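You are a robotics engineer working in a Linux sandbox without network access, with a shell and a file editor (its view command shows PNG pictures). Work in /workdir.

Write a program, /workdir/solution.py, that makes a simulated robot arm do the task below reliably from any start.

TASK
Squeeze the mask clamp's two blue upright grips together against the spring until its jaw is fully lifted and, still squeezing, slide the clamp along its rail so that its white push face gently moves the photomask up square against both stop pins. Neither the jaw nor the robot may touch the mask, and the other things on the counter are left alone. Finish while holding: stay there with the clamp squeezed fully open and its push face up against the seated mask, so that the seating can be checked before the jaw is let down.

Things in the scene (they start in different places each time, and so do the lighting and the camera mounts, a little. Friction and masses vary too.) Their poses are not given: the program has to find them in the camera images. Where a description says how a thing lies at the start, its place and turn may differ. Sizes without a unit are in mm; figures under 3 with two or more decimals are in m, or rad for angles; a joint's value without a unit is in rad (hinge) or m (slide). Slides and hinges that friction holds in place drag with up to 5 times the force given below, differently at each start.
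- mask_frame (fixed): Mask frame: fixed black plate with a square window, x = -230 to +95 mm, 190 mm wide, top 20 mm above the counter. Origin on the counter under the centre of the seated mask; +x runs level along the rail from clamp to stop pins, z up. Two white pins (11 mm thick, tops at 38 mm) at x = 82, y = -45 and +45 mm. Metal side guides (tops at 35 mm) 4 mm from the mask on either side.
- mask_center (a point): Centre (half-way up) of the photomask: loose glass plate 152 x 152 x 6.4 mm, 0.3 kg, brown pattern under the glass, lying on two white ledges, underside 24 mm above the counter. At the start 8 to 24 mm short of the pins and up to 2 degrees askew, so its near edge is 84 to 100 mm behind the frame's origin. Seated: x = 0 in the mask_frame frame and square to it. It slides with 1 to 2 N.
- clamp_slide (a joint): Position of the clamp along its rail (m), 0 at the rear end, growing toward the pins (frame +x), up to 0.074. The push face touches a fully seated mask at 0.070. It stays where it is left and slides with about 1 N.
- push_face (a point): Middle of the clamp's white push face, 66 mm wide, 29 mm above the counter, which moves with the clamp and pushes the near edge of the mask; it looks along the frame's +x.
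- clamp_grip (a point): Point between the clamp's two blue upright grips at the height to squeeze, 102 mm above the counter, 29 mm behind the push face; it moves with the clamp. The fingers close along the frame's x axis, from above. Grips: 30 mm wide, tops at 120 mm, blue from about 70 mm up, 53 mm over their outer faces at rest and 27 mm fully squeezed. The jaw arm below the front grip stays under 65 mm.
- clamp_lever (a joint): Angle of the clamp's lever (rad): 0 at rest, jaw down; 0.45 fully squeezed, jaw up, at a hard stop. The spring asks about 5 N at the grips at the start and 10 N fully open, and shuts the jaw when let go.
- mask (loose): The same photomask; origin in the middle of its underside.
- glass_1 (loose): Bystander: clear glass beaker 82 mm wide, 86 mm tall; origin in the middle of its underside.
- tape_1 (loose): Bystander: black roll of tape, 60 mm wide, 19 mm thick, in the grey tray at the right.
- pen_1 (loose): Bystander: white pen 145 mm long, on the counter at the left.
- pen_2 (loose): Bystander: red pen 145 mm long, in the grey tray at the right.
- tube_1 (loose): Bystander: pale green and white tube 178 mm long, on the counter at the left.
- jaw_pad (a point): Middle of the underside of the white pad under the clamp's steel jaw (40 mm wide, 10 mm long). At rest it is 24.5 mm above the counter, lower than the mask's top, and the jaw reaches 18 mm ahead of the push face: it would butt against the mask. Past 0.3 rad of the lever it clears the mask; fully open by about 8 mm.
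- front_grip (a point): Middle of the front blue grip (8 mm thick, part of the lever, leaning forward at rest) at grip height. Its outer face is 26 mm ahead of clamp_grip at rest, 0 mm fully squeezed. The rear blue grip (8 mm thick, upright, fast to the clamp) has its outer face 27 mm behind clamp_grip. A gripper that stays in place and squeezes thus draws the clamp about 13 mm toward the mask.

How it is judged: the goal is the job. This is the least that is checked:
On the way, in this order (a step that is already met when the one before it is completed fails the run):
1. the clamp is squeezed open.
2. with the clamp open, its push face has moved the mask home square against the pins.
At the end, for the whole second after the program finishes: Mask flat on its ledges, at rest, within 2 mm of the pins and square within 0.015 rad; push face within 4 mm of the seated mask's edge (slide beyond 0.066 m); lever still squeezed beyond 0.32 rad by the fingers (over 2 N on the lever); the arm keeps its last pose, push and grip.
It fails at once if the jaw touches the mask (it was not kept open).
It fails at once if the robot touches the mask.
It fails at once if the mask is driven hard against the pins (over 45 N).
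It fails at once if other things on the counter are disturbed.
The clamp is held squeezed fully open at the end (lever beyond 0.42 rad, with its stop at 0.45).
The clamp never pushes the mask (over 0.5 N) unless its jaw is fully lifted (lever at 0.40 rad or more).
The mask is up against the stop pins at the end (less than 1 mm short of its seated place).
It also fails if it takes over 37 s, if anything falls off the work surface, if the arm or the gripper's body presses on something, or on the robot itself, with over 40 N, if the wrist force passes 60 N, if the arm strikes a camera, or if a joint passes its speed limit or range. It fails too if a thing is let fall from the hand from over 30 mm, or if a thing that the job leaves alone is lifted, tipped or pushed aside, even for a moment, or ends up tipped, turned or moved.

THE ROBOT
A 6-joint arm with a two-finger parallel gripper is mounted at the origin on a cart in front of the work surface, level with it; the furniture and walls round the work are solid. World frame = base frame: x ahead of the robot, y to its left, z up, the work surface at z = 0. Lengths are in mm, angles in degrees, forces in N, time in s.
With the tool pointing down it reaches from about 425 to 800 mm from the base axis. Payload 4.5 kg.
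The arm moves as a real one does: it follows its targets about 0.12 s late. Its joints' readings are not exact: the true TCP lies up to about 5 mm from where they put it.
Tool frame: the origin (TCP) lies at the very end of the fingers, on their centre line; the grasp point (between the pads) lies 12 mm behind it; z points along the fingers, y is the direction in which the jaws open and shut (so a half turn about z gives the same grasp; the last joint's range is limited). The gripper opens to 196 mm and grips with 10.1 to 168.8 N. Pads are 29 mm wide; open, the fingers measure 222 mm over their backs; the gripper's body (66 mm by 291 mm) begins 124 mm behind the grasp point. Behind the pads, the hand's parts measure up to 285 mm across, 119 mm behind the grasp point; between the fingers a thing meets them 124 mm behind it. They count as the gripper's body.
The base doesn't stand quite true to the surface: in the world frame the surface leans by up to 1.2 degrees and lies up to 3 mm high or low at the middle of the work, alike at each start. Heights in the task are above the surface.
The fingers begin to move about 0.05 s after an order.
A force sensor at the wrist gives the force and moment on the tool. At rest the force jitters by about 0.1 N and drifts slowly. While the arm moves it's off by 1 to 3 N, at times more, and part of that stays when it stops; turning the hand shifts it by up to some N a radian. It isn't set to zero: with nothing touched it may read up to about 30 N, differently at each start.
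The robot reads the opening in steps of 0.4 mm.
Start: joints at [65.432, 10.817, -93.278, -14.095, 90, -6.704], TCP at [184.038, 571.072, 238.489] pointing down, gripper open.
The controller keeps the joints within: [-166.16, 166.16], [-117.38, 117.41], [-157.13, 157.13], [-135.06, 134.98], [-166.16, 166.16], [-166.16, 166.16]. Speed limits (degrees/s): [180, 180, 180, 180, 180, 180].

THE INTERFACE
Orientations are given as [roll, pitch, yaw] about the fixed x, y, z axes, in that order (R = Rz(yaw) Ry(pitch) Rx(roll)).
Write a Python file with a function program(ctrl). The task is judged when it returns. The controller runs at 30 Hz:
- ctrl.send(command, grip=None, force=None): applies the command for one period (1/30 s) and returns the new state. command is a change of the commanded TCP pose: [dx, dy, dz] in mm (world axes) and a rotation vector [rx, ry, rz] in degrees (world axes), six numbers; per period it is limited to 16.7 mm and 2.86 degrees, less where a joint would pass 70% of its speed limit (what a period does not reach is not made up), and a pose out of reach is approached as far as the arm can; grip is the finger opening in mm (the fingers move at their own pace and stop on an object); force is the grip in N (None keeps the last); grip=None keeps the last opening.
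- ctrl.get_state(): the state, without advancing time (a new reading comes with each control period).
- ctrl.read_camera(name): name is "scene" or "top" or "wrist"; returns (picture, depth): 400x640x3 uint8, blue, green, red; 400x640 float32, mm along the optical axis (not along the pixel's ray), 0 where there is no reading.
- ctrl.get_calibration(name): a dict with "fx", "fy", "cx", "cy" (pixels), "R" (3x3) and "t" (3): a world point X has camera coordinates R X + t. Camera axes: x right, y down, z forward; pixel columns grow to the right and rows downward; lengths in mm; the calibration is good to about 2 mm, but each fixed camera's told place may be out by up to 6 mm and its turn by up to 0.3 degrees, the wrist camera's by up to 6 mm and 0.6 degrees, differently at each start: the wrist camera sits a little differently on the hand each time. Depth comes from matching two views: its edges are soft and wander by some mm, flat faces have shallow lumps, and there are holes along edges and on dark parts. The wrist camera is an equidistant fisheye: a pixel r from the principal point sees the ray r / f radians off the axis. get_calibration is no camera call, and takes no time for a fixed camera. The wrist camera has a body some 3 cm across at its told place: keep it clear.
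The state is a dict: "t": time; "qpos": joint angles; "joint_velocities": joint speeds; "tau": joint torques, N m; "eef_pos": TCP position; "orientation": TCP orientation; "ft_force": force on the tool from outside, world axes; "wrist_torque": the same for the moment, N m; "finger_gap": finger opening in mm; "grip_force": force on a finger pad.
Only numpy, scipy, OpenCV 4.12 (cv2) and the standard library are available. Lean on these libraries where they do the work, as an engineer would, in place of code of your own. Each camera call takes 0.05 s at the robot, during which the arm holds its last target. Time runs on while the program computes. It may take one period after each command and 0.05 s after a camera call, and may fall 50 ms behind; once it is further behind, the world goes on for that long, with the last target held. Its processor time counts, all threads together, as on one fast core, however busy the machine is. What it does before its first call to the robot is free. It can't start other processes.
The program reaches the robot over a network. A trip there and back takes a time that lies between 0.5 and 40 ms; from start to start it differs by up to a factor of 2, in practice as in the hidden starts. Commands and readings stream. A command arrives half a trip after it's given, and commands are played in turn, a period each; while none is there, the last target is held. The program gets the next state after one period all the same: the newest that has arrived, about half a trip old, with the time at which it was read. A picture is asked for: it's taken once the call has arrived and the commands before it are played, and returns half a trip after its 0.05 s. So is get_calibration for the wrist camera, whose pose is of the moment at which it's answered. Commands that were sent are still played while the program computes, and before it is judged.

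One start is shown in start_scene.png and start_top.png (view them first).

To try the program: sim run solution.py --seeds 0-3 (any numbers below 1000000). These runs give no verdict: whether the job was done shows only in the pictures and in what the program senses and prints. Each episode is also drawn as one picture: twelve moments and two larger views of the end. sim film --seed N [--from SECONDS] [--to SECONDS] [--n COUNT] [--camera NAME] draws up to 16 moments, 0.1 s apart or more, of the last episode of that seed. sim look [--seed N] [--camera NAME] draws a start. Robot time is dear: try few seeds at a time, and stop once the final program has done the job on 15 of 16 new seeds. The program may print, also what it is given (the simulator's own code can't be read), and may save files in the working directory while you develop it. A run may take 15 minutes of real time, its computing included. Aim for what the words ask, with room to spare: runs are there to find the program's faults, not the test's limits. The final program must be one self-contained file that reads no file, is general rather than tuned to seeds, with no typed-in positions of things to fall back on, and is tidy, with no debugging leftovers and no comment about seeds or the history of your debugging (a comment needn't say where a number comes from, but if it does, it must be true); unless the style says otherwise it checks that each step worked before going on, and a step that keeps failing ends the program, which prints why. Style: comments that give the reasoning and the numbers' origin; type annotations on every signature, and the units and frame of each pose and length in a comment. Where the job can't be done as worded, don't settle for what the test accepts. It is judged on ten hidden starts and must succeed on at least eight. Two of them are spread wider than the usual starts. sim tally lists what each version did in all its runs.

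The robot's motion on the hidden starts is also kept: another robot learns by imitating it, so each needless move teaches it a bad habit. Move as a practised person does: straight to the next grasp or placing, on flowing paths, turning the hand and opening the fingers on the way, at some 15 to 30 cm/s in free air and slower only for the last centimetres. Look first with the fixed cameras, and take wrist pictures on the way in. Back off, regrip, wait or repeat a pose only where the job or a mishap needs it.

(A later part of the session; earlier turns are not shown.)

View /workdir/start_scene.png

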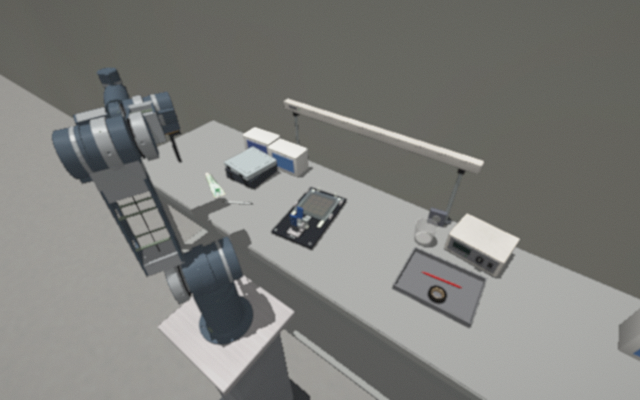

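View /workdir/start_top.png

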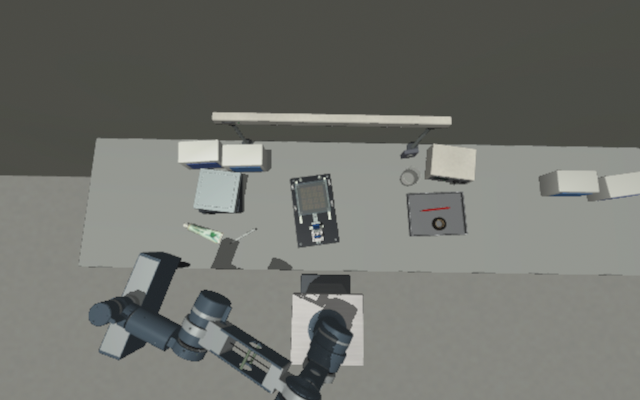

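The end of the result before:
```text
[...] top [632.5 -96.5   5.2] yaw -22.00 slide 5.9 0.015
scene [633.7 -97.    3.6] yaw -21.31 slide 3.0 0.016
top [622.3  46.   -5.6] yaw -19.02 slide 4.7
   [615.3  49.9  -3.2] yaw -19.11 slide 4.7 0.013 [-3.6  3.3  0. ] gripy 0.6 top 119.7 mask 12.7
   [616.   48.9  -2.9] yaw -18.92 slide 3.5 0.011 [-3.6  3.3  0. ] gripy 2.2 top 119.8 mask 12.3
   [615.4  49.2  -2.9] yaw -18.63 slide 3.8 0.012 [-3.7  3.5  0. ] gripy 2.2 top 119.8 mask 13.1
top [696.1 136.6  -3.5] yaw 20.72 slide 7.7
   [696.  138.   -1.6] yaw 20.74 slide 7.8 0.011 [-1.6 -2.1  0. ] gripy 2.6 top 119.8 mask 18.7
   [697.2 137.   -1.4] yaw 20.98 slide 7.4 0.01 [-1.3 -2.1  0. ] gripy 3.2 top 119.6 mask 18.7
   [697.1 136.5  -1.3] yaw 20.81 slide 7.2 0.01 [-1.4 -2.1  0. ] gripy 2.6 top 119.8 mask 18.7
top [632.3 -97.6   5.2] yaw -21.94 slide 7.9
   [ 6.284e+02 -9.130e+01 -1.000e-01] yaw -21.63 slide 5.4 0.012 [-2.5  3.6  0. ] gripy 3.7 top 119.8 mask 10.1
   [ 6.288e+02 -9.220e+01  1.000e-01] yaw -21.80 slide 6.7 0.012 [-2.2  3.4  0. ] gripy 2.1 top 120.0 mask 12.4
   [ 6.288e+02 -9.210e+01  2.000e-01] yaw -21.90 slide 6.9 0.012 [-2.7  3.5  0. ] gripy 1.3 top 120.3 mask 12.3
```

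```bash
cd /workdir; cat > dev/rec_tail.py <<'E'

import pickle as _pk, time as _tm
_real=program
class _Rec:
    def __init__(s,c): s.c=c;s.log=[];s.pics=[];s.phase='start';s.fix=None
    def send(s,cmd,grip=None,force=None):
        st=s.c.send(cmd,grip=grip,force=force);s.log.append((s.phase,np.array(cmd),grip,st));return st
    def get_state(s):return s.c.get_state()
    def get_calibration(s,n):
        c=s.c.get_calibration(n);s.pics.append(('cal',n,c,s.c.get_state()));return c
    def read_camera(s,n):
        t=s.c.get_state();a=s.c.read_camera(n);s.pics.append(('pic',n,a,s.c.get_state(),t));return a
def program(ctrl):
    r=_Rec(ctrl);g=globals()
    def wrap(n):
        f=g[n]
        def w(*a):
            r.phase=n
            if n=='push_home':r.fix=(a[1].axes,a[1].origin);r.zero=a[0].force_zero
            o=f(*a)
            if n=='look':print('look',o[0].origin.round(1),'yaw',np.degrees(np.arctan2(o[0].axes[1,0],o[0].axes[0,0])).round(1),'slide',round(o[1],1),'coarse err',a[1].to_local(o[0].origin).round(1))
            return o
        g[n]=w
    for n in('swing_over','look','descend','squeeze','push_home','check_seating','withdraw'):wrap(n)
    _real(r)
    r.phase='hold'
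    for i in range(30):r.send(np.zeros(6))
    r.read_camera('wrist');r.get_calibration('wrist')
    name='/workdir/dev/r_%d.pkl'%(_tm.time()*1000%1e9);print(name)
    _pk.dump(dict(log=r.log,pics=r.pics,fix=r.fix,zero=getattr(r,'zero',0)),open(name,'wb'))
E
cat > dev/tr.py <<'E'
import sys,pickle,numpy as np
D=pickle.load(open(sys.argv[1],'rb'));A,o=D['fix'];np.set_printoptions(suppress=True,precision=1,linewidth=170,floatmode='fixed')
p=[x for x in D['pics'] if x[0]=='cal'][0][3]['eef_pos'].copy();k=int(sys.argv[2]) if len(sys.argv)>2 else 1
last=None;T0=[s['wrist_torque'] for ph,c,g,s in D['log'] if ph=='squeeze'][7]
for i,(ph,c,g,s) in enumerate(D['log']):
    p=p+c[:3];v=0 if last is None else np.linalg.norm(s['eef_pos']-last['eef_pos'])/max(s['t']-last['t'],1e-3);last=s
    if i%(k*(5 if ph in('swing_over','hold') else 1))==0:print('%-10s %.2f'%(ph,s['t']),(p-o)@A+[188.5,0,0],(s['eef_pos']-o)@A+[188.5,0,0],'v %.0f'%v,'F',(s['ft_force']-D['zero'])@A,'M',10*(s['wrist_torque']-T0)@A,'gap %.1f gf %.1f'%(s['finger_gap'],s['grip_force']))
E
cat solution.py dev/rec_tail.py > dev/rec.py; sim run dev/rec.py --seeds 0; python3 dev/tr.py $(ls -t dev/r_*.pkl|head -1)
```

```text
seed 0: ran (15.76 s)
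  peaks (forces smoothed over 0.04 s; joint_speed as a share of its limit): {'wrist_N': 17.75, 'joint_speed': 0.26}
  printed:
    look [628.4 -92.1  -6.8] yaw -21.8 slide 5.6 coarse err [ -5.7   3.8 -12. ]
    the fingers stopped 28.4 mm apart, not on the squeezed grips (27 mm)
    look [ 6.291e+02 -9.190e+01  2.000e-01] yaw -21.8 slide 0.7 coarse err [0.6 0.3 7. ]
    Seated and holding: clamp at 71.3 mm, pushing with 12.9 N, fingers 26.9 mm apart, mask seen 0.1 mm short.
    /workdir/dev/r_213901087.pkl
seed 0 drawn, picture: /workdir/pics/film_8_0.png
1 run
swing_over 0.08 [-470.2  447.6  239.5] [-471.8  447.7  239.5] v 0 F [ 0.0 -0.4  0.2] M [-0.6  0.1 -0.1] gap 196.4 gf 0.0
swing_over 0.25 [-459.5  446.5  239.5] [-467.5  447.5  239.9] v 44 F [-1.0  0.1  0.0] M [-0.4  1.1  0.0] gap 172.3 gf 0.0
swing_over 0.42 [-431.8  442.8  239.7] [-451.1  445.8  240.0] v 141 F [-2.6 -0.3  0.1] M [-0.3  1.8 -0.0] gap 135.7 gf 0.0
swing_over 0.58 [-389.1  434.4  240.0] [-417.9  440.7  240.3] v 240 F [-3.3 -0.3 -0.9] M [-0.0  1.3  0.1] gap 103.4 gf 0.0
swing_over 0.75 [-344.2  421.9  240.2] [-374.2  431.0  240.6] v 278 F [-1.7 -1.8  1.2] M [-0.1  0.2  0.0] gap 100.2 gf 0.0
swing_over 0.92 [-300.5  405.7  240.4] [-329.7  417.3  240.8] v 279 F [-0.1 -0.6 -1.5] M [-0.3  0.0 -0.0] gap 100.2 gf 0.0
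swing_over 1.08 [-258.2  386.0  240.5] [-286.5  400.0  241.0] v 280 F [-0.8  1.4  0.8] M [-0.2  0.0  0.0] gap 100.2 gf 0.0
swing_over 1.25 [-217.8  362.8  240.6] [-244.9  379.2  241.1] v 279 F [-0.4  0.1  0.2] M [-0.3 -0.1  0.0] gap 100.2 gf 0.0
swing_over 1.42 [-179.5  336.3  240.7] [-205.2  355.1  241.3] v 278 F [-0.5  0.0 -1.3] M [-0.1 -0.1  0.1] gap 100.2 gf 0.0
swing_over 1.58 [-143.6  306.5  240.7] [-167.6  327.6  241.4] v 280 F [-0.4  1.1  0.7] M [-0.1 -0.1  0.0] gap 100.2 gf 0.0
swing_over 1.75 [-110.4  273.8  240.7] [-132.3  297.1  241.6] v 280 F [-0.3  1.2 -0.4] M [-0.1 -0.1  0.0] gap 100.2 gf 0.0
swing_over 1.92 [-80.3 238.2 240.6] [-100.1  263.4  241.6] v 279 F [1.4 0.5 0.7] M [-0.0 -0.3 -0.0] gap 100.2 gf 0.0
swing_over 2.08 [-53.5 200.0 240.4] [-71.0 227.0 241.5] v 280 F [-0.0 -0.1  0.1] M [-0.1 -0.1  0.0] gap 100.2 gf 0.0
swing_over 2.25 [-30.4 159.6 240.1] [-45.3 188.0 241.3] v 280 F [0.9 0.3 1.3] M [-0.2 -0.2  0.1] gap 100.2 gf 0.0
swing_over 2.42 [-11.1 117.2 239.5] [-23.4 146.8 240.9] v 279 F [0.5 0.6 0.1] M [-0.1 -0.3 -0.0] gap 100.2 gf 0.0
swing_over 2.58 [  4.0  73.1 238.3] [ -5.4 103.8 240.2] v 280 F [-0.1 -0.1  0.6] M [ 0.0 -0.3  0.0] gap 100.2 gf 0.0
swing_over 2.75 [ 14.8  27.9 234.8] [  8.0  59.1 238.1] v 280 F [ 0.5  1.6 -1.2] M [-0.3 -0.3 -0.1] gap 100.2 gf 0.0
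swing_over 2.92 [ 19.7  -3.3 209.9] [ 17.7  15.4 230.2] v 261 F [ 2.0 -2.9  3.1] M [-3.9 -0.7 -0.1] gap 100.2 gf 0.0
swing_over 3.08 [ 19.9  -3.8 180.0] [ 20.2  -2.3 200.9] v 198 F [0.4 0.4 0.1] M [-1.5 -0.1 -0.0] gap 100.2 gf 0.0
descend    3.27 [ 19.8  -3.6 167.3] [ 19.7  -3.9 174.9] v 104 F [-0.1 -0.2 -1.2] M [-0.4  0.5 -0.1] gap 100.2 gf 0.0
descend    3.31 [ 19.4  -3.5 164.0] [ 19.8  -3.8 173.0] v 56 F [ 0.5 -0.5 -0.3] M [-0.3  0.4  0.0] gap 100.2 gf 0.0
descend    3.34 [ 18.6  -3.2 160.1] [ 20.0  -3.8 171.2] v 55 F [ 0.5 -0.7  0.8] M [-0.1 -0.1 -0.0] gap 100.2 gf 0.0
descend    3.38 [ 17.3  -2.7 155.6] [ 20.2  -3.7 168.9] v 69 F [ 0.5 -1.4  1.2] M [-0.8 -0.7 -0.1] gap 100.2 gf 0.0
descend    3.41 [ 15.8  -2.1 150.6] [ 19.9  -3.6 166.0] v 88 F [ 0.1 -1.1  2.0] M [-0.5 -0.7  0.0] gap 100.2 gf 0.0
descend    3.44 [ 14.3  -1.6 144.8] [ 19.3  -3.4 162.4] v 110 F [ 0.4 -0.5  2.3] M [-0.5 -0.5  0.1] gap 100.2 gf 0.0
descend    3.48 [ 13.2  -1.2 138.2] [ 18.3  -3.0 158.1] v 131 F [0.1 0.0 1.2] M [-0.4 -0.0  0.0] gap 100.2 gf 0.0
descend    3.51 [ 12.6  -0.9 130.9] [ 17.3  -2.6 153.2] v 152 F [0.3 0.5 0.7] M [-0.2  0.4 -0.1] gap 100.2 gf 0.0
descend    3.54 [ 12.2  -0.7 123.3] [ 16.3  -2.2 147.6] v 171 F [ 0.3 -0.2 -0.0] M [-0.0  0.6 -0.0] gap 100.2 gf 0.0
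descend    3.58 [ 12.0  -0.6 116.3] [ 15.4  -1.8 141.3] v 190 F [ 0.1 -0.5  1.1] M [-0.0  0.6 -0.0] gap 100.2 gf 0.0
descend    3.61 [ 12.0  -0.5 110.0] [ 14.7  -1.5 134.6] v 203 F [-0.8  0.5 -1.4] M [-0.0  0.5  0.0] gap 100.2 gf 0.0
descend    3.64 [ 12.0  -0.4 104.3] [ 14.1  -1.2 127.7] v 207 F [-1.2 -0.6 -1.9] M [0.0 0.4 0.1] gap 100.2 gf 0.0
descend    3.67 [12.0 -0.4 99.3] [ 13.6  -1.1 121.0] v 202 F [-1.0 -0.9 -0.8] M [0.0 0.5 0.0] gap 100.2 gf 0.0
descend    3.71 [12.0 -0.3 95.0] [ 13.2  -1.0 114.7] v 191 F [ 0.1 -1.1 -1.0] M [-0.1  0.3 -0.1] gap 100.2 gf 0.0
descend    3.74 [12.0 -0.3 91.3] [ 12.9  -0.9 108.9] v 174 F [-0.2 -0.8 -1.5] M [-0.1  0.4 -0.0] gap 100.2 gf 0.0
descend    3.77 [12.0 -0.3 88.3] [ 12.7  -0.9 103.7] v 157 F [ 0.3 -0.6 -0.7] M [-0.2  0.2  0.0] gap 100.2 gf 0.0
descend    3.81 [12.0 -0.2 86.0] [12.6 -0.8 99.1] v 137 F [ 0.4 -0.3 -1.8] M [-0.1  0.1  0.0] gap 100.2 gf 0.0
descend    3.84 [12.0 -0.2 84.3] [12.5 -0.8 95.2] v 117 F [ 0.4  0.2 -1.0] M [-0.1  0.2 -0.0] gap 100.2 gf 0.0
descend    3.88 [12.0 -0.2 83.5] [12.4 -0.8 91.9] v 98 F [ 0.4  0.4 -1.1] M [-0.1  0.2  0.0] gap 100.2 gf 0.0
descend    3.91 [12.0 -0.2 83.0] [12.4 -0.8 89.3] v 78 F [ 0.4  0.3 -1.8] M [-0.1  0.1 -0.1] gap 100.2 gf 0.0
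squeeze    3.94 [12.0 -0.2 83.0] [12.3 -0.7 87.4] v 58 F [-0.6  0.1 -2.0] M [-0.2  0.2  0.0] gap 100.2 gf 0.0
squeeze    3.98 [12.0 -0.2 83.0] [12.3 -0.7 86.1] v 40 F [-0.2 -0.4 -1.0] M [-0.3  0.1  0.0] gap 99.4 gf 0.0
squeeze    4.01 [12.0 -0.2 83.0] [12.3 -0.6 85.2] v 25 F [-0.3  0.3 -0.7] M [-0.2  0.1 -0.0] gap 98.0 gf 0.0
squeeze    4.04 [12.0 -0.2 83.0] [12.4 -0.5 84.8] v 14 F [-0.1  0.1 -0.1] M [-0.2  0.1 -0.0] gap 95.9 gf 0.0
squeeze    4.08 [12.0 -0.2 83.0] [12.4 -0.4 84.5] v 8 F [-0.0 -0.0  0.1] M [-0.1 -0.1 -0.1] gap 93.7 gf 0.0
squeeze    4.11 [12.0 -0.2 83.0] [12.5 -0.3 84.4] v 5 F [-0.1  0.1  0.1] M [-0.2  0.1  0.0] gap 91.5 gf 0.0
squeeze    4.14 [12.0 -0.2 83.0] [12.5 -0.2 84.3] v 4 F [-0.1 -0.4 -0.1] M [-0.2  0.1 -0.0] gap 89.4 gf 0.0
squeeze    4.17 [12.0 -0.2 83.0] [12.5 -0.1 84.2] v 4 F [-0.1 -0.0  0.2] M [0.0 0.0 0.0] gap 86.9 gf 0.0
squeeze    4.21 [12.0 -0.2 83.0] [12.5 -0.1 84.1] v 3 F [ 0.0 -0.0  0.1] M [-0.1 -0.0  0.0] gap 84.7 gf 0.0
squeeze    4.24 [12.0 -0.2 83.0] [12.4  0.0 84.1] v 3 F [-0.1 -0.1  0.4] M [-0.2  0.1 -0.0] gap 82.2 gf 0.0
squeeze    4.28 [12.0 -0.2 83.0] [12.4  0.1 84.0] v 3 F [0.1 0.0 0.3] M [-0.1 -0.0 -0.1] gap 80.1 gf 0.0
squeeze    4.31 [12.0 -0.2 83.0] [12.3  0.1 83.9] v 3 F [ 0.1  0.0 -0.2] M [-0.1  0.0  0.0] gap 77.5 gf 0.0
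squeeze    4.34 [12.0 -0.2 83.0] [12.3  0.1 83.9] v 1 F [ 2.7  0.0 -1.0] M [-0.0 -9.4  0.1] gap 75.4 gf 2.1
squeeze    4.38 [12.0 -0.2 83.0] [12.4  0.1 83.9] v 3 F [ 2.7 -0.3 -0.5] M [-1.1 -7.0 -0.2] gap 73.2 gf 1.3
squeeze    4.41 [12.0 -0.2 83.0] [12.4  0.1 83.9] v 1 F [ 2.6 -0.2  0.5] M [-1.0 -6.0  0.0] gap 70.7 gf 1.0
squeeze    4.44 [12.0 -0.2 83.0] [12.4  0.2 83.9] v 0 F [ 3.0 -0.6  1.1] M [-1.2 -6.1 -0.1] gap 68.6 gf 0.9
squeeze    4.47 [12.0 -0.2 83.0] [12.4  0.2 83.9] v 0 F [ 2.8 -0.2  1.3] M [-1.4 -5.9 -0.2] gap 66.1 gf 0.8
squeeze    4.51 [12.0 -0.2 83.0] [12.5  0.2 84.0] v 2 F [ 5.4 -0.8  2.0] M [ -1.7 -14.1  -0.1] gap 63.9 gf 2.6
squeeze    4.54 [12.0 -0.2 83.0] [12.7  0.2 84.1] v 9 F [ 5.5 -1.2  4.1] M [ -3.1 -15.6  -0.3] gap 61.4 gf 2.8
squeeze    4.58 [12.0 -0.2 83.0] [13.0  0.2 84.3] v 9 F [ 5.8 -1.7  5.6] M [ -4.2 -17.0  -0.4] gap 59.2 gf 3.0
squeeze    4.61 [12.0 -0.2 83.0] [13.2  0.3 84.5] v 9 F [ 5.9 -1.6  6.3] M [ -4.3 -17.4  -0.5] gap 56.7 gf 3.1
squeeze    4.64 [12.0 -0.2 83.0] [13.3  0.3 84.6] v 3 F [ 6.2 -1.2  5.9] M [ -2.8 -16.9  -0.2] gap 54.6 gf 3.0
squeeze    4.67 [12.0 -0.2 83.0] [13.3  0.3 84.6] v 1 F [ 5.8 -0.7  5.7] M [ -1.6 -17.0  -0.1] gap 52.1 gf 3.0
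squeeze    4.71 [12.0 -0.2 83.0] [13.2  0.3 84.6] v 2 F [-1.2 -2.0  9.5] M [-5.2  5.3 -0.2] gap 49.9 gf 7.2
squeeze    4.74 [12.0 -0.2 83.0] [13.2  0.3 84.5] v 1 F [-1.6 -2.1  9.1] M [-5.6  5.9 -0.2] gap 47.4 gf 7.2
squeeze    4.78 [12.0 -0.2 83.0] [13.2  0.3 84.5] v 1 F [-2.0 -2.4  8.9] M [-6.0  6.5 -0.1] gap 45.2 gf 7.3
squeeze    4.81 [12.0 -0.2 83.0] [13.2  0.3 84.5] v 1 F [-2.2 -2.4  8.6] M [-6.2  6.9 -0.2] gap 42.7 gf 7.3
squeeze    4.84 [12.0 -0.2 83.0] [13.2  0.3 84.5] v 0 F [-2.1 -2.1  8.6] M [-6.1  5.8 -0.5] gap 40.6 gf 8.7
squeeze    4.88 [12.0 -0.2 83.0] [13.2  0.3 84.5] v 1 F [-1.4 -2.6  8.4] M [-6.3  1.4 -0.7] gap 38.4 gf 12.3
squeeze    4.91 [12.0 -0.2 83.0] [13.2  0.3 84.5] v 0 F [-1.1 -2.4  7.8] M [-6.6  1.2 -0.5] gap 35.9 gf 12.9
squeeze    4.94 [12.0 -0.2 83.0] [13.2  0.3 84.5] v 1 F [-1.2 -2.4  7.2] M [-6.5  1.8 -0.5] gap 33.7 gf 13.2
squeeze    4.97 [12.0 -0.2 83.0] [13.1  0.3 84.5] v 2 F [-1.4 -2.5  5.9] M [-6.6  3.8 -0.4] gap 31.2 gf 13.6
squeeze    5.01 [12.0 -0.2 83.0] [13.1  0.3 84.4] v 3 F [-1.7 -2.2  6.4] M [-6.1  7.3 -0.5] gap 29.1 gf 14.4
squeeze    5.04 [12.0 -0.2 83.0] [13.1  0.3 84.4] v 0 F [ 0.5 -2.4  5.6] M [-5.7  0.7 -0.9] gap 28.4 gf 33.4
squeeze    5.08 [12.0 -0.2 83.0] [13.1  0.3 84.4] v 0 F [ 0.7 -2.1  5.5] M [-5.8  0.9 -1.0] gap 28.4 gf 33.3
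squeeze    5.11 [12.0 -0.2 83.0] [13.1  0.3 84.4] v 0 F [ 0.6 -2.2  5.9] M [-5.7  0.9 -0.9] gap 28.4 gf 33.3
squeeze    5.14 [12.0 -0.2 83.0] [13.1  0.3 84.4] v 0 F [ 0.6 -2.0  5.6] M [-5.8  0.8 -0.9] gap 28.4 gf 33.3
squeeze    5.17 [12.0 -0.2 83.0] [13.1  0.3 84.4] v 0 F [ 0.6 -2.1  5.7] M [-5.7  0.9 -0.9] gap 28.4 gf 33.3
squeeze    5.21 [12.0 -0.2 83.0] [13.1  0.3 84.4] v 0 F [ 0.6 -2.0  5.6] M [-5.7  0.9 -1.0] gap 28.4 gf 33.3
squeeze    5.24 [12.0 -0.2 83.0] [13.1  0.3 84.4] v 0 F [ 0.6 -2.1  5.7] M [-5.8  0.9 -0.9] gap 28.4 gf 33.3
squeeze    5.28 [12.0 -0.2 83.0] [13.1  0.3 84.4] v 0 F [ 0.6 -2.1  5.7] M [-5.8  0.8 -0.9] gap 28.4 gf 33.3
squeeze    5.31 [12.0 -0.2 83.0] [13.1  0.3 84.4] v 0 F [ 0.6 -2.1  5.5] M [-5.7  0.9 -1.0] gap 28.4 gf 33.3
squeeze    5.34 [12.0 -0.2 83.0] [13.1  0.3 84.4] v 0 F [ 0.7 -2.1  5.8] M [-5.6  0.9 -0.9] gap 28.4 gf 33.3
squeeze    5.38 [12.0 -0.2 83.0] [13.1  0.3 84.4] v 0 F [ 0.6 -1.9  5.7] M [-5.7  0.9 -0.9] gap 28.4 gf 33.3
squeeze    5.41 [12.0 -0.2 83.0] [13.1  0.3 84.4] v 0 F [ 0.6 -2.0  5.7] M [-5.7  0.8 -0.9] gap 28.4 gf 33.3
squeeze    5.44 [12.0 -0.2 83.0] [13.1  0.3 84.4] v 0 F [ 0.3 -2.0  5.9] M [-5.8  0.9 -0.9] gap 28.4 gf 33.3
squeeze    5.47 [12.0 -0.2 83.0] [13.1  0.3 84.4] v 0 F [ 0.6 -2.1  5.7] M [-5.7  0.9 -0.9] gap 28.4 gf 33.3
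squeeze    5.51 [12.0 -0.2 83.0] [13.1  0.3 84.4] v 0 F [ 0.6 -2.0  5.8] M [-5.7  0.8 -0.9] gap 28.4 gf 33.3
squeeze    5.54 [12.0 -0.2 83.0] [13.1  0.3 84.4] v 0 F [ 0.8 -2.2  5.5] M [-5.8  0.9 -0.9] gap 28.4 gf 33.3
squeeze    5.58 [12.0 -0.2 83.0] [13.1  0.3 84.4] v 0 F [ 0.7 -2.0  5.4] M [-5.7  0.9 -1.0] gap 28.4 gf 33.3
squeeze    5.61 [12.0 -0.2 83.0] [13.1  0.3 84.4] v 0 F [ 0.7 -1.9  5.8] M [-5.7  0.9 -0.9] gap 28.4 gf 33.3
squeeze    5.64 [12.0 -0.2 83.0] [13.1  0.3 84.4] v 0 F [ 0.7 -2.0  5.6] M [-5.6  0.8 -0.9] gap 28.4 gf 33.3
squeeze    5.67 [12.0 -0.2 83.0] [13.1  0.3 84.4] v 0 F [ 0.8 -2.0  5.8] M [-5.6  0.8 -0.9] gap 28.4 gf 33.3
squeeze    5.71 [12.0 -0.2 83.0] [13.1  0.3 84.4] v 0 F [ 0.7 -2.0  5.8] M [-5.7  0.8 -0.8] gap 28.4 gf 33.3
squeeze    5.74 [12.0 -0.2 83.0] [13.1  0.3 84.4] v 0 F [ 0.8 -1.9  5.7] M [-5.8  0.9 -0.9] gap 28.4 gf 33.3
squeeze    5.78 [12.0 -0.2 83.0] [13.1  0.3 84.4] v 0 F [ 0.7 -2.0  6.0] M [-5.7  0.8 -0.9] gap 28.4 gf 33.3
squeeze    5.81 [12.0 -0.2 83.0] [13.1  0.3 84.4] v 0 F [ 0.6 -1.7  5.6] M [-5.6  0.9 -0.9] gap 28.4 gf 33.3
squeeze    5.84 [12.0 -0.2 83.0] [13.1  0.3 84.4] v 0 F [ 0.9 -2.1  5.7] M [-5.7  0.9 -0.9] gap 28.4 gf 33.3
squeeze    5.88 [12.0 -0.2 83.0] [13.1  0.3 84.4] v 0 F [ 0.7 -2.2  5.8] M [-5.7  0.9 -0.9] gap 28.4 gf 33.3
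squeeze    5.91 [12.0 -0.2 83.0] [13.1  0.3 84.4] v 0 F [ 0.5 -1.9  5.6] M [-5.7  0.9 -0.9] gap 28.4 gf 33.3
squeeze    5.94 [12.0 -0.2 83.0] [13.1  0.3 84.4] v 0 F [ 0.6 -2.0  5.5] M [-5.7  0.8 -0.9] gap 28.4 gf 33.3
squeeze    5.97 [12.0 -0.2 83.0] [13.1  0.3 84.4] v 0 F [ 0.6 -2.0  5.8] M [-5.8  0.9 -0.9] gap 28.4 gf 33.3
squeeze    6.01 [12.0 -0.2 83.0] [13.1  0.3 84.4] v 0 F [ 0.5 -2.0  5.7] M [-5.7  0.9 -1.0] gap 28.4 gf 33.3
squeeze    6.04 [12.0 -0.2 83.0] [13.1  0.3 84.4] v 0 F [ 0.7 -2.1  5.7] M [-5.7  0.9 -0.9] gap 28.4 gf 33.3
squeeze    6.08 [12.0 -0.2 83.0] [13.1  0.3 84.4] v 0 F [ 0.6 -2.2  5.8] M [-5.7  0.9 -0.9] gap 28.4 gf 33.3
squeeze    6.11 [12.0 -0.2 83.0] [13.1  0.3 84.4] v 0 F [ 0.7 -2.2  5.8] M [-5.7  0.9 -0.8] gap 28.4 gf 33.3
squeeze    6.14 [12.0 -0.2 83.0] [13.1  0.3 84.4] v 0 F [ 0.7 -2.0  5.7] M [-5.7  0.9 -0.8] gap 28.4 gf 33.3
squeeze    6.17 [12.0 -0.2 83.0] [13.1  0.3 84.4] v 0 F [ 0.7 -2.1  5.7] M [-5.7  0.9 -0.9] gap 28.4 gf 33.3
squeeze    6.21 [12.0 -0.2 83.0] [13.1  0.3 84.4] v 0 F [ 0.6 -2.1  5.6] M [-5.7  0.8 -0.9] gap 28.4 gf 33.3
squeeze    6.24 [12.0 -0.2 83.0] [13.1  0.3 84.4] v 0 F [ 0.4 -1.8  5.5] M [-5.7  0.9 -0.9] gap 28.4 gf 33.3
squeeze    6.28 [12.0 -0.2 83.0] [13.1  0.3 84.4] v 0 F [ 0.7 -2.0  5.8] M [-5.7  0.8 -0.9] gap 28.4 gf 33.3
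squeeze    6.31 [12.0 -0.2 83.0] [13.1  0.3 84.4] v 0 F [ 0.5 -2.1  5.6] M [-5.7  0.8 -0.9] gap 28.4 gf 33.3
squeeze    6.34 [12.0 -0.2 83.0] [13.1  0.3 84.4] v 0 F [ 0.8 -2.0  5.6] M [-5.7  1.0 -1.0] gap 28.4 gf 33.3
squeeze    6.38 [12.0 -0.2 83.0] [13.1  0.3 84.4] v 0 F [ 0.7 -1.9  5.4] M [-5.6  0.9 -1.0] gap 28.4 gf 33.3
squeeze    6.41 [12.0 -0.2 83.0] [13.1  0.3 84.4] v 0 F [ 0.7 -1.9  5.6] M [-5.8  0.9 -0.9] gap 28.4 gf 33.3
withdraw   6.44 [12.0 -0.2 83.0] [13.1  0.3 84.4] v 0 F [ 0.5 -2.0  5.6] M [-5.7  0.9 -0.9] gap 28.4 gf 33.3
withdraw   6.47 [12.0 -0.2 83.0] [13.1  0.3 84.4] v 0 F [ 0.4 -1.8  5.9] M [-5.7  0.9 -0.8] gap 28.4 gf 33.3
withdraw   6.51 [12.0 -0.2 83.0] [13.1  0.3 84.4] v 0 F [ 3.0 -1.6  3.3] M [-3.8 -7.0 -0.4] gap 29.1 gf 11.0
withdraw   6.54 [12.0 -0.2 83.0] [13.1  0.3 84.4] v 1 F [ 2.2 -1.6  6.5] M [-4.1 -6.1 -0.3] gap 30.5 gf 10.8
withdraw   6.58 [12.0 -0.2 83.0] [13.1  0.3 84.5] v 1 F [ 1.8 -1.7  8.5] M [-4.1 -7.5 -0.2] gap 32.7 gf 10.2
withdraw   6.61 [12.0 -0.2 83.0] [13.1  0.3 84.5] v 1 F [ 1.6 -1.6  9.2] M [-4.3 -8.3 -0.4] gap 34.8 gf 9.9
withdraw   6.64 [12.0 -0.2 83.0] [13.2  0.3 84.5] v 0 F [ 1.7 -1.8  9.5] M [-4.2 -7.7 -0.5] gap 37.0 gf 9.4
withdraw   6.67 [12.0 -0.2 83.0] [13.1  0.3 84.5] v 1 F [ 1.7 -1.6  8.5] M [-4.0 -5.8 -0.8] gap 39.1 gf 8.3
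withdraw   6.71 [12.0 -0.2 83.0] [13.1  0.3 84.4] v 3 F [ 1.9 -0.5  2.1] M [-1.6 -3.3 -0.7] gap 41.6 gf 5.2
withdraw   6.74 [12.0 -0.2 83.0] [12.9  0.3 84.3] v 7 F [ 2.0  0.0 -0.4] M [ 0.1 -3.2 -0.3] gap 43.8 gf 3.8
withdraw   6.78 [12.0 -0.2 83.0] [12.6  0.3 84.0] v 11 F [ 1.7 -0.1 -1.4] M [ 0.4 -2.5 -0.3] gap 46.0 gf 3.5
withdraw   6.81 [12.0 -0.2 83.0] [12.3  0.3 83.8] v 12 F [ 1.3 -0.2 -1.8] M [ 0.5 -0.9 -0.2] gap 48.5 gf 3.4
withdraw   6.84 [12.0 -0.2 83.0] [12.1  0.2 83.6] v 8 F [ 3.8 -0.0 -4.2] M [ 0.4 -8.9  0.1] gap 50.6 gf 2.0
withdraw   6.88 [12.0 -0.2 83.0] [12.1  0.2 83.5] v 2 F [ 3.6 -0.2 -3.7] M [ 0.1 -8.7  0.1] gap 53.1 gf 1.9
withdraw   6.91 [12.0 -0.2 83.0] [12.1  0.2 83.5] v 1 F [ 3.2 -0.1 -3.6] M [-0.2 -8.3  0.0] gap 55.3 gf 1.9
withdraw   6.94 [12.0 -0.2 83.0] [12.1  0.2 83.5] v 0 F [ 3.2 -0.1 -3.4] M [-0.2 -7.9  0.0] gap 57.8 gf 1.8
< truncated lines 141-202 >
... gap 100.2 gf 0.0
descend    9.09 [ 7.7 -0.0 91.2] [  7.9  -0.2 101.2] v 109 F [-0.6 -1.2 -0.6] M [-0.2  0.2 -0.1] gap 100.2 gf 0.0
descend    9.12 [ 7.7 -0.0 90.4] [ 7.9 -0.2 98.2] v 91 F [ 0.2 -0.2 -0.5] M [ 0.0  0.1 -0.0] gap 100.2 gf 0.0
descend    9.16 [ 7.7  0.0 90.0] [ 7.8 -0.2 95.8] v 72 F [ 0.2  0.1 -1.0] M [-0.1  0.2  0.0] gap 100.2 gf 0.0
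squeeze    9.19 [ 7.7  0.0 90.0] [ 7.8 -0.2 94.0] v 53 F [ 0.3 -0.8 -1.1] M [-0.3  0.1 -0.1] gap 100.2 gf 0.0
squeeze    9.22 [ 7.7  0.0 90.0] [ 7.8 -0.1 92.8] v 37 F [-0.3 -0.5 -1.4] M [-0.3  0.1  0.0] gap 99.4 gf 0.0
squeeze    9.26 [ 7.7  0.0 90.0] [ 7.8 -0.1 92.0] v 23 F [-0.1 -0.3 -0.4] M [-0.3  0.0 -0.0] gap 98.0 gf 0.0
squeeze    9.29 [ 7.7  0.0 90.0] [ 7.9  0.0 91.6] v 13 F [ 0.2 -0.1 -0.4] M [-0.1  0.0 -0.1] gap 95.9 gf 0.0
squeeze    9.32 [ 7.7  0.0 90.0] [ 7.9  0.1 91.4] v 7 F [0.0 0.0 0.0] M [-0.1 -0.1 -0.0] gap 93.7 gf 0.0
squeeze    9.36 [ 7.7  0.0 90.0] [ 8.0  0.2 91.2] v 4 F [-0.0  0.1  0.1] M [-0.1  0.0 -0.0] gap 91.5 gf 0.0
squeeze    9.39 [ 7.7  0.0 90.0] [ 8.0  0.2 91.2] v 3 F [-0.2 -0.0  0.3] M [-0.1 -0.0  0.0] gap 89.4 gf 0.0
squeeze    9.43 [ 7.7  0.0 90.0] [ 8.0  0.3 91.1] v 2 F [ 0.0 -0.0  0.4] M [-0.1 -0.1 -0.0] gap 86.9 gf 0.0
squeeze    9.46 [ 7.7  0.0 90.0] [ 8.0  0.3 91.0] v 2 F [ 0.0 -0.1  0.3] M [-0.1 -0.0  0.0] gap 84.7 gf 0.0
squeeze    9.49 [ 7.7  0.0 90.0] [ 8.0  0.3 91.0] v 2 F [-0.1 -0.2  0.2] M [-0.1 -0.0 -0.1] gap 82.2 gf 0.0
squeeze    9.53 [ 7.7  0.0 90.0] [ 7.9  0.4 90.9] v 2 F [ 0.2 -0.1  0.0] M [-0.2 -0.0  0.0] gap 80.1 gf 0.0
squeeze    9.56 [ 7.7  0.0 90.0] [ 7.9  0.4 90.9] v 2 F [0.2 0.1 0.2] M [-0.2 -0.1  0.1] gap 77.5 gf 0.0
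squeeze    9.59 [ 7.7  0.0 90.0] [ 7.9  0.4 90.8] v 2 F [ 0.2 -0.1  0.2] M [-0.2  0.0 -0.1] gap 75.4 gf 0.0
squeeze    9.62 [ 7.7  0.0 90.0] [ 7.9  0.4 90.8] v 1 F [4.0 0.0 0.1] M [ -0.2 -11.3  -0.1] gap 73.2 gf 2.3
squeeze    9.66 [ 7.7  0.0 90.0] [ 8.2  0.4 91.0] v 11 F [ 5.2 -1.0  1.5] M [ -1.4 -13.4  -0.2] gap 70.7 gf 2.4
squeeze    9.69 [ 7.7  0.0 90.0] [ 8.4  0.5 91.2] v 9 F [ 5.5 -1.1  3.4] M [ -2.5 -15.6  -0.3] gap 68.6 gf 2.7
squeeze    9.72 [ 7.7  0.0 90.0] [ 8.7  0.5 91.4] v 9 F [ 5.5 -1.7  4.6] M [ -3.5 -16.9  -0.4] gap 66.1 gf 2.9
squeeze    9.76 [ 7.7  0.0 90.0] [ 8.9  0.5 91.6] v 9 F [ 6.1 -1.6  6.1] M [ -3.4 -17.9  -0.5] gap 63.9 gf 3.1
squeeze    9.79 [ 7.7  0.0 90.0] [ 9.1  0.5 91.7] v 8 F [ 5.8 -1.4  6.5] M [ -3.4 -18.1  -0.4] gap 61.4 gf 3.1
squeeze    9.82 [ 7.7  0.0 90.0] [ 9.2  0.5 91.8] v 3 F [ 6.3 -1.2  5.9] M [ -2.6 -17.6  -0.3] gap 59.2 gf 3.0
squeeze    9.86 [ 7.7  0.0 90.0] [ 9.2  0.6 91.8] v 1 F [ 5.8 -0.9  6.0] M [ -1.5 -17.6  -0.2] gap 56.7 gf 3.1
squeeze    9.89 [ 7.7  0.0 90.0] [ 9.2  0.6 91.8] v 0 F [ 6.0 -0.8  6.1] M [ -0.8 -17.7  -0.1] gap 54.6 gf 3.1
squeeze    9.93 [ 7.7  0.0 90.0] [ 9.2  0.6 91.8] v 0 F [ 6.4 -0.3  6.0] M [ -0.5 -17.6  -0.1] gap 52.1 gf 3.1
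squeeze    9.96 [ 7.7  0.0 90.0] [ 9.2  0.6 91.8] v 0 F [ 6.4 -0.4  6.1] M [ -0.3 -17.7  -0.2] gap 49.9 gf 3.1
squeeze    9.99 [ 7.7  0.0 90.0] [ 9.2  0.6 91.8] v 0 F [ 6.3 -0.2  5.7] M [ -0.1 -17.9  -0.1] gap 47.4 gf 3.1
squeeze    10.03 [ 7.7  0.0 90.0] [ 9.2  0.6 91.8] v 0 F [ 6.5 -0.2  5.2] M [ -0.0 -18.4  -0.1] gap 45.2 gf 3.1
squeeze    10.06 [ 7.7  0.0 90.0] [ 9.1  0.6 91.8] v 4 F [-3.1 -0.6 11.0] M [-2.8  5.9 -0.7] gap 42.7 gf 7.1
squeeze    10.09 [ 7.7  0.0 90.0] [ 9.1  0.6 91.8] v 0 F [-3.4 -1.3 10.8] M [-4.0  9.1 -0.8] gap 40.6 gf 8.1
squeeze    10.12 [ 7.7  0.0 90.0] [ 9.2  0.6 91.8] v 1 F [-2.5 -1.4 10.3] M [-4.1  5.0 -1.0] gap 38.4 gf 10.6
squeeze    10.16 [ 7.7  0.0 90.0] [ 9.2  0.6 91.8] v 0 F [-2.5 -1.5 10.0] M [-4.4  4.5 -0.7] gap 35.9 gf 11.2
squeeze    10.19 [ 7.7  0.0 90.0] [ 9.2  0.6 91.8] v 0 F [-2.0 -1.3  8.9] M [-4.5  4.2 -0.6] gap 33.7 gf 11.4
squeeze    10.22 [ 7.7  0.0 90.0] [ 9.1  0.6 91.7] v 1 F [-1.6 -1.5  7.6] M [-4.4  4.8 -0.6] gap 31.2 gf 11.7
squeeze    10.26 [ 7.7  0.0 90.0] [ 9.1  0.6 91.7] v 3 F [-1.8 -1.5  7.1] M [-4.1  7.1 -0.7] gap 29.1 gf 12.2
squeeze    10.29 [ 7.7  0.0 90.0] [ 8.9  0.6 91.5] v 7 F [-2.9 -0.8  7.9] M [-1.6 11.1 -1.6] gap 26.9 gf 31.7
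squeeze    10.32 [ 7.7  0.0 90.0] [ 8.9  0.5 91.6] v 0 F [ 0.6 -0.3  6.4] M [-1.5  1.4 -1.5] gap 26.9 gf 33.2
push_home  10.36 [ 7.9 -0.0 90.0] [ 8.9  0.5 91.6] v 0 F [ 1.0 -0.6  6.3] M [-1.3  1.5 -1.5] gap 26.9 gf 33.2
push_home  10.39 [ 8.3 -0.0 90.1] [ 8.9  0.5 91.6] v 0 F [ 0.7 -0.4  6.0] M [-1.3  1.3 -1.4] gap 26.9 gf 33.2
push_home  10.43 [ 9.0 -0.0 90.1] [ 8.9  0.6 91.5] v 1 F [-1.5 -0.9 10.9] M [-2.8  8.1 -1.6] gap 26.9 gf 33.4
push_home  10.46 [ 9.9 -0.0 90.1] [ 9.0  0.6 91.5] v 5 F [-2.1 -2.0 10.3] M [-5.9  9.1 -1.5] gap 26.9 gf 33.3
push_home  10.49 [11.0 -0.0 90.2] [ 9.4  0.6 91.5] v 10 F [-2.1 -3.6 10.2] M [-9.3  9.2 -1.3] gap 26.9 gf 33.3
push_home  10.53 [12.3 -0.0 90.3] [ 9.9  0.6 91.5] v 16 F [-2.4 -3.7 10.3] M [-10.4   9.4  -1.2] gap 26.9 gf 33.3
push_home  10.56 [13.9 -0.1 90.3] [10.7  0.6 91.5] v 22 F [-2.4 -3.7 10.0] M [-10.7   9.4  -1.1] gap 26.9 gf 33.3
push_home  10.59 [15.7 -0.1 90.4] [11.6  0.6 91.5] v 29 F [-2.3 -3.7  9.8] M [-10.7   9.4  -0.9] gap 26.9 gf 33.3
push_home  10.62 [17.7 -0.1 90.4] [12.8  0.6 91.5] v 35 F [-2.0 -4.1  9.3] M [-10.8   9.4  -1.1] gap 26.9 gf 33.3
push_home  10.66 [19.9 -0.1 90.4] [14.2  0.6 91.5] v 42 F [-1.6 -4.3  9.1] M [-10.8   9.3  -1.1] gap 26.9 gf 33.4
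push_home  10.69 [22.2 -0.1 90.5] [15.8  0.6 91.5] v 49 F [-1.7 -3.8  9.2] M [-10.3   9.2  -1.2] gap 26.9 gf 33.4
push_home  10.72 [24.6 -0.2 90.5] [17.6  0.5 91.5] v 55 F [-2.0 -3.8  8.3] M [-9.7  9.1 -1.2] gap 26.9 gf 33.4
push_home  10.76 [26.9 -0.2 90.6] [19.6  0.5 91.5] v 60 F [-2.7 -4.2  8.3] M [-9.0  8.9 -1.3] gap 26.9 gf 33.4
push_home  10.79 [29.2 -0.2 90.6] [21.7  0.5 91.5] v 63 F [-3.0 -4.5  7.5] M [-8.3  8.5 -1.2] gap 26.9 gf 33.4
push_home  10.82 [31.6 -0.2 90.7] [23.9  0.5 91.5] v 65 F [-1.9 -3.9  6.7] M [-7.6  8.3 -1.3] gap 26.9 gf 33.4
push_home  10.86 [33.9 -0.2 90.7] [26.1  0.5 91.5] v 67 F [-2.3 -3.2  6.4] M [-7.0  8.3 -1.4] gap 26.9 gf 33.4
push_home  10.89 [36.2 -0.3 90.7] [28.4  0.5 91.5] v 67 F [-1.4 -2.7  6.4] M [-6.3  8.0 -1.4] gap 26.9 gf 33.4
push_home  10.93 [38.4 -0.3 90.8] [30.7  0.5 91.5] v 68 F [-1.5 -2.8  5.5] M [-6.0  7.8 -1.3] gap 26.9 gf 33.5
push_home  10.96 [40.4 -0.3 90.8] [32.9  0.5 91.5] v 68 F [-1.1 -1.8  5.2] M [-5.3  7.5 -1.5] gap 26.9 gf 33.5
push_home  10.99 [42.1 -0.3 90.8] [35.1  0.5 91.5] v 66 F [-1.8 -2.0  5.1] M [-5.0  7.2 -1.4] gap 26.9 gf 33.5
push_home  11.03 [43.6 -0.3 90.8] [37.2  0.5 91.5] v 63 F [-1.2 -2.3  5.6] M [-4.5  7.0 -1.4] gap 26.9 gf 33.5
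push_home  11.06 [44.8 -0.3 90.9] [39.1  0.5 91.5] v 58 F [-1.1 -1.4  5.1] M [-4.1  6.7 -1.4] gap 26.9 gf 33.5
push_home  11.09 [45.8 -0.3 90.9] [40.9  0.4 91.5] v 52 F [-1.1 -2.1  4.6] M [-3.7  6.6 -1.5] gap 26.9 gf 33.5
push_home  11.12 [46.5 -0.3 90.9] [42.4  0.4 91.5] v 46 F [-1.6 -1.9  4.8] M [-3.5  6.4 -1.6] gap 26.9 gf 33.5
push_home  11.16 [47.2 -0.3 90.9] [43.7  0.4 91.5] v 39 F [-2.1 -1.1  4.3] M [-3.2  6.2 -1.7] gap 26.9 gf 33.5
push_home  11.19 [47.9 -0.3 91.0] [44.8  0.4 91.5] v 33 F [-2.1 -1.0  4.3] M [-2.7  6.3 -1.8] gap 26.9 gf 33.6
push_home  11.22 [48.5 -0.3 91.0] [45.7  0.4 91.5] v 28 F [-1.6 -0.8  4.5] M [-2.4  6.2 -1.9] gap 26.9 gf 33.6
push_home  11.26 [49.2 -0.4 91.0] [46.5  0.4 91.5] v 25 F [-1.9 -1.4  4.5] M [-2.1  6.4 -2.0] gap 26.9 gf 33.6
push_home  11.29 [49.9 -0.4 91.0] [47.3  0.4 91.5] v 23 F [-2.1 -1.1  4.1] M [-1.6  6.4 -2.0] gap 26.9 gf 33.6
push_home  11.32 [50.5 -0.4 91.0] [48.0  0.4 91.5] v 21 F [-2.3 -0.9  4.0] M [-1.1  6.2 -2.0] gap 26.9 gf 33.6
push_home  11.36 [51.2 -0.4 91.1] [48.7  0.4 91.5] v 21 F [-2.1 -0.5  3.8] M [-0.6  6.3 -2.1] gap 26.9 gf 33.7
push_home  11.39 [51.9 -0.4 91.1] [49.4  0.4 91.5] v 20 F [-1.9 -0.2  3.7] M [-0.1  6.0 -2.1] gap 26.9 gf 33.7
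push_home  11.43 [52.5 -0.4 91.1] [50.0  0.4 91.5] v 20 F [-1.6 -0.3  2.7] M [ 0.3  6.0 -2.1] gap 26.9 gf 33.7
push_home  11.46 [53.2 -0.4 91.1] [50.7  0.4 91.5] v 20 F [-1.4  0.2  2.9] M [ 1.0  6.0 -2.2] gap 26.9 gf 33.7
push_home  11.49 [53.9 -0.4 91.1] [51.4  0.4 91.5] v 20 F [-2.1  0.6  2.3] M [ 1.4  6.0 -2.3] gap 26.9 gf 33.7
push_home  11.53 [54.5 -0.4 91.1] [52.0  0.4 91.5] v 20 F [-1.9  0.5  2.4] M [ 1.7  5.9 -2.3] gap 26.9 gf 33.7
push_home  11.56 [55.2 -0.4 91.2] [52.7  0.4 91.5] v 20 F [-2.0  0.6  2.8] M [ 2.3  5.8 -2.4] gap 26.9 gf 33.7
push_home  11.59 [55.9 -0.4 91.2] [53.4  0.4 91.5] v 20 F [-2.1  1.2  2.6] M [ 2.7  5.7 -2.4] gap 26.9 gf 33.7
push_home  11.62 [56.5 -0.4 91.2] [54.0  0.4 91.5] v 20 F [-2.0  0.9  2.6] M [ 3.2  5.7 -2.4] gap 26.9 gf 33.7
push_home  11.66 [57.2 -0.4 91.2] [54.7  0.4 91.5] v 20 F [-1.6  1.0  2.4] M [ 3.5  5.7 -2.4] gap 26.9 gf 33.7
push_home  11.69 [57.9 -0.3 91.2] [55.3  0.4 91.5] v 20 F [-1.9  0.9  2.2] M [ 3.9  5.6 -2.4] gap 26.9 gf 33.7
push_home  11.72 [58.5 -0.3 91.2] [56.0  0.4 91.5] v 20 F [-1.5  1.3  2.0] M [ 4.1  5.5 -2.5] gap 26.9 gf 33.7
push_home  11.76 [59.2 -0.3 91.2] [56.7  0.4 91.5] v 20 F [-1.6  1.3  1.5] M [ 4.2  5.4 -2.4] gap 26.9 gf 33.7
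push_home  11.79 [59.9 -0.3 91.2] [57.3  0.4 91.5] v 20 F [-1.7  1.5  0.7] M [ 4.5  5.4 -2.5] gap 26.9 gf 33.7
push_home  11.82 [60.5 -0.3 91.2] [58.0  0.4 91.5] v 20 F [-2.0  1.4  1.0] M [ 4.6  5.3 -2.4] gap 26.9 gf 33.7
push_home  11.86 [61.2 -0.3 91.2] [58.6  0.4 91.5] v 20 F [-2.0  1.4  0.8] M [ 4.7  5.3 -2.5] gap 26.9 gf 33.7
push_home  11.89 [61.9 -0.3 91.2] [59.3  0.4 91.5] v 20 F [-1.1  1.3 -0.1] M [ 4.7  5.2 -2.4] gap 26.9 gf 33.7
push_home  11.93 [62.5 -0.3 91.2] [60.0  0.4 91.5] v 20 F [-1.9  1.3  1.0] M [ 4.5  7.0 -2.5] gap 26.9 gf 33.7
push_home  11.96 [63.2 -0.3 91.3] [60.6  0.4 91.5] v 20 F [-1.8  1.7  0.4] M [ 4.3  7.3 -2.4] gap 26.9 gf 33.7
push_home  11.99 [63.9 -0.3 91.3] [61.3  0.3 91.5] v 20 F [-2.3  1.6  0.3] M [ 4.1  7.1 -2.4] gap 26.9 gf 33.7
push_home  12.03 [64.5 -0.3 91.3] [61.9  0.3 91.5] v 20 F [-2.3  1.0 -0.3] M [ 4.0  7.1 -2.3] gap 26.9 gf 33.7
push_home  12.06 [65.2 -0.3 91.3] [62.6  0.3 91.5] v 20 F [-2.5  1.7 -0.4] M [ 3.9  7.2 -2.4] gap 26.9 gf 33.7
push_home  12.09 [65.9 -0.3 91.3] [63.3  0.3 91.5] v 20 F [-2.1  1.6 -0.3] M [ 3.8  7.1 -2.5] gap 26.9 gf 33.7
push_home  12.12 [66.5 -0.3 91.2] [64.0  0.3 91.5] v 20 F [-2.0  1.1 -0.5] M [ 3.5  7.1 -2.4] gap 26.9 gf 33.7
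push_home  12.16 [67.0 -0.3 91.2] [64.6  0.3 91.5] v 20 F [-2.4  1.4 -1.0] M [ 3.3  7.0 -2.5] gap 26.9 gf 33.7
push_home  12.19 [67.1 -0.2 91.2] [65.3  0.3 91.5] v 19 F [-2.2  0.9 -1.1] M [ 3.2  6.8 -2.4] gap 26.9 gf 33.7
push_home  12.22 [67.3 -0.2 91.2] [65.8  0.3 91.5] v 17 F [-2.3  1.3 -1.0] M [ 3.6  6.6 -2.4] gap 26.9 gf 33.7
push_home  12.26 [67.4 -0.2 91.2] [66.2  0.3 91.5] v 13 F [-2.3  1.8 -1.3] M [ 3.7  6.6 -2.4] gap 26.9 gf 33.7
push_home  12.29 [67.5 -0.2 91.2] [66.6  0.3 91.5] v 9 F [-2.5  1.4 -1.6] M [ 3.9  6.8 -2.3] gap 26.9 gf 33.7
push_home  12.32 [67.7 -0.2 91.2] [66.8  0.3 91.5] v 7 F [-2.6  1.7 -1.6] M [ 4.1  6.8 -2.4] gap 26.9 gf 33.7
push_home  12.36 [67.8 -0.2 91.2] [67.0  0.3 91.5] v 6 F [-2.4  1.7 -2.0] M [ 4.2  7.0 -2.4] gap 26.9 gf 33.7
push_home  12.39 [67.9 -0.2 91.2] [67.2  0.3 91.5] v 5 F [-2.7  1.6 -1.9] M [ 4.2  7.0 -2.4] gap 26.9 gf 33.7
push_home  12.43 [68.1 -0.2 91.2] [67.3  0.3 91.5] v 5 F [-2.7  1.8 -2.2] M [ 4.4  6.9 -2.3] gap 26.9 gf 33.7
push_home  12.46 [68.2 -0.2 91.2] [67.5  0.3 91.5] v 4 F [-2.9  1.7 -2.1] M [ 4.5  6.9 -2.5] gap 26.9 gf 33.7
push_home  12.49 [68.3 -0.2 91.2] [67.6  0.3 91.5] v 4 F [-2.7  1.9 -2.1] M [ 4.5  7.0 -2.3] gap 26.9 gf 33.7
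push_home  12.53 [68.5 -0.2 91.2] [67.8  0.3 91.5] v 4 F [-2.7  1.8 -2.5] M [ 4.7  7.0 -2.5] gap 26.9 gf 33.7
push_home  12.56 [68.6 -0.2 91.1] [67.9  0.3 91.5] v 4 F [-2.6  1.9 -2.5] M [ 4.7  7.0 -2.4] gap 26.9 gf 33.7
push_home  12.59 [68.7 -0.1 91.1] [68.1  0.3 91.5] v 4 F [-2.8  1.8 -2.7] M [ 4.6  7.0 -2.4] gap 26.9 gf 33.7
push_home  12.62 [68.9 -0.1 91.1] [68.2  0.3 91.5] v 4 F [-2.5  1.7 -2.6] M [ 4.6  7.1 -2.5] gap 26.9 gf 33.7
push_home  12.66 [69.0 -0.1 91.1] [68.4  0.3 91.5] v 4 F [-2.3  1.8 -2.4] M [ 4.8  7.1 -2.4] gap 26.9 gf 33.6
push_home  12.69 [69.1 -0.1 91.1] [68.5  0.3 91.5] v 4 F [-2.6  1.5 -2.9] M [ 4.7  7.1 -2.4] gap 26.9 gf 33.6
push_home  12.72 [69.3 -0.1 91.1] [68.7  0.3 91.5] v 5 F [-2.6  1.7 -2.7] M [ 4.7  7.1 -2.4] gap 26.9 gf 33.6
push_home  12.76 [69.4 -0.1 91.1] [68.8  0.3 91.5] v 4 F [-2.5  1.6 -2.7] M [ 4.7  7.2 -2.4] gap 26.9 gf 33.6
push_home  12.79 [69.5 -0.1 91.1] [69.0  0.3 91.5] v 4 F [-2.6  1.9 -2.9] M [ 4.6  7.1 -2.4] gap 26.9 gf 33.6
push_home  12.82 [69.7 -0.1 91.0] [69.1  0.3 91.5] v 5 F [-2.4  1.7 -3.0] M [ 4.6  7.2 -2.3] gap 26.9 gf 33.6
push_home  12.86 [69.8 -0.1 91.0] [69.3  0.3 91.5] v 5 F [-2.5  1.5 -3.1] M [ 4.5  7.2 -2.4] gap 26.9 gf 33.6
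push_home  12.89 [69.9 -0.1 91.0] [69.4  0.3 91.5] v 4 F [-2.5  1.4 -2.9] M [ 4.5  7.3 -2.4] gap 26.9 gf 33.6
push_home  12.93 [70.1 -0.1 91.0] [69.6  0.3 91.5] v 4 F [-2.4  1.4 -2.9] M [ 4.3  7.2 -2.4] gap 26.9 gf 33.6
push_home  12.96 [70.2 -0.1 91.0] [69.7  0.3 91.5] v 5 F [-2.2  1.4 -2.5] M [ 4.2  7.3 -2.2] gap 26.9 gf 33.6
push_home  12.99 [70.3 -0.1 91.0] [69.9  0.3 91.5] v 4 F [-2.2  1.1 -2.5] M [ 4.1  7.3 -2.2] gap 26.9 gf 33.6
push_home  13.03 [70.5 -0.0 91.0] [70.0  0.3 91.5] v 4 F [-2.1  1.0 -2.8] M [ 4.0  7.3 -2.2] gap 26.9 gf 33.6
push_home  13.06 [70.6 -0.0 90.9] [70.1  0.3 91.5] v 4 F [-2.3  1.3 -2.7] M [ 3.9  7.4 -2.2] gap 26.9 gf 33.6
push_home  13.09 [70.7 -0.0 90.9] [70.3  0.3 91.5] v 4 F [-2.4  1.4 -2.5] M [ 3.7  7.5 -2.2] gap 26.9 gf 33.6
push_home  13.12 [70.9 -0.0 90.9] [70.4  0.3 91.5] v 4 F [-2.4  1.1 -2.2] M [ 3.7  7.5 -2.2] gap 26.9 gf 33.6
push_home  13.16 [71.0 -0.0 90.9] [70.6  0.3 91.5] v 4 F [-2.3  1.1 -2.2] M [ 3.5  7.6 -2.3] gap 26.9 gf 33.6
push_home  13.19 [71.1 -0.0 90.9] [70.7  0.3 91.5] v 4 F [-2.4  1.3 -2.2] M [ 3.4  7.7 -2.2] gap 26.9 gf 33.6
push_home  13.22 [71.3 -0.0 90.9] [70.9  0.3 91.5] v 4 F [-2.5  0.7 -2.2] M [ 3.1  7.7 -2.2] gap 26.9 gf 33.6
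push_home  13.26 [71.4 -0.0 90.9] [71.0  0.3 91.5] v 4 F [-2.4  1.0 -2.1] M [ 2.9  7.8 -2.2] gap 26.9 gf 33.6
push_home  13.29 [71.5 -0.0 90.9] [71.2  0.3 91.5] v 4 F [-4.0  0.6 -0.7] M [ 2.4 12.4 -2.1] gap 26.9 gf 33.6
push_home  13.32 [71.7  0.0 90.9] [71.2  0.3 91.5] v 2 F [-7.4 -0.3  3.0] M [ 0.2 22.0 -2.2] gap 26.9 gf 33.7
push_home  13.36 [71.8  0.0 90.9] [71.3  0.3 91.5] v 2 F [-10.1  -0.4   5.6] M [-0.7 29.4 -2.2] gap 26.9 gf 33.8
hold       13.57 [71.8  0.0 90.9] [71.4  0.3 91.5] v 0 F [-14.9  -1.4   9.8] M [-3.1 43.1 -2.4] gap 26.9 gf 34.0
hold       13.74 [71.8  0.0 90.9] [71.4  0.3 91.5] v 0 F [-14.9  -1.3  10.0] M [-3.1 43.1 -2.4] gap 26.9 gf 34.0
hold       13.91 [71.8  0.0 90.9] [71.4  0.3 91.5] v 0 F [-15.0  -1.3  10.1] M [-3.1 43.0 -2.5] gap 26.9 gf 34.0
hold       14.07 [71.8  0.0 90.9] [71.4  0.3 91.5] v 0 F [-14.9  -1.3   9.8] M [-3.1 43.0 -2.5] gap 26.9 gf 34.0
hold       14.24 [71.8  0.0 90.9] [71.4  0.3 91.5] v 0 F [-14.9  -1.2  10.1] M [-3.0 43.0 -2.5] gap 26.9 gf 34.0
hold       14.41 [71.8  0.0 90.9] [71.4  0.3 91.5] v 0 F [-15.2  -1.2  10.0] M [-3.1 43.0 -2.5] gap 26.9 gf 34.0
```

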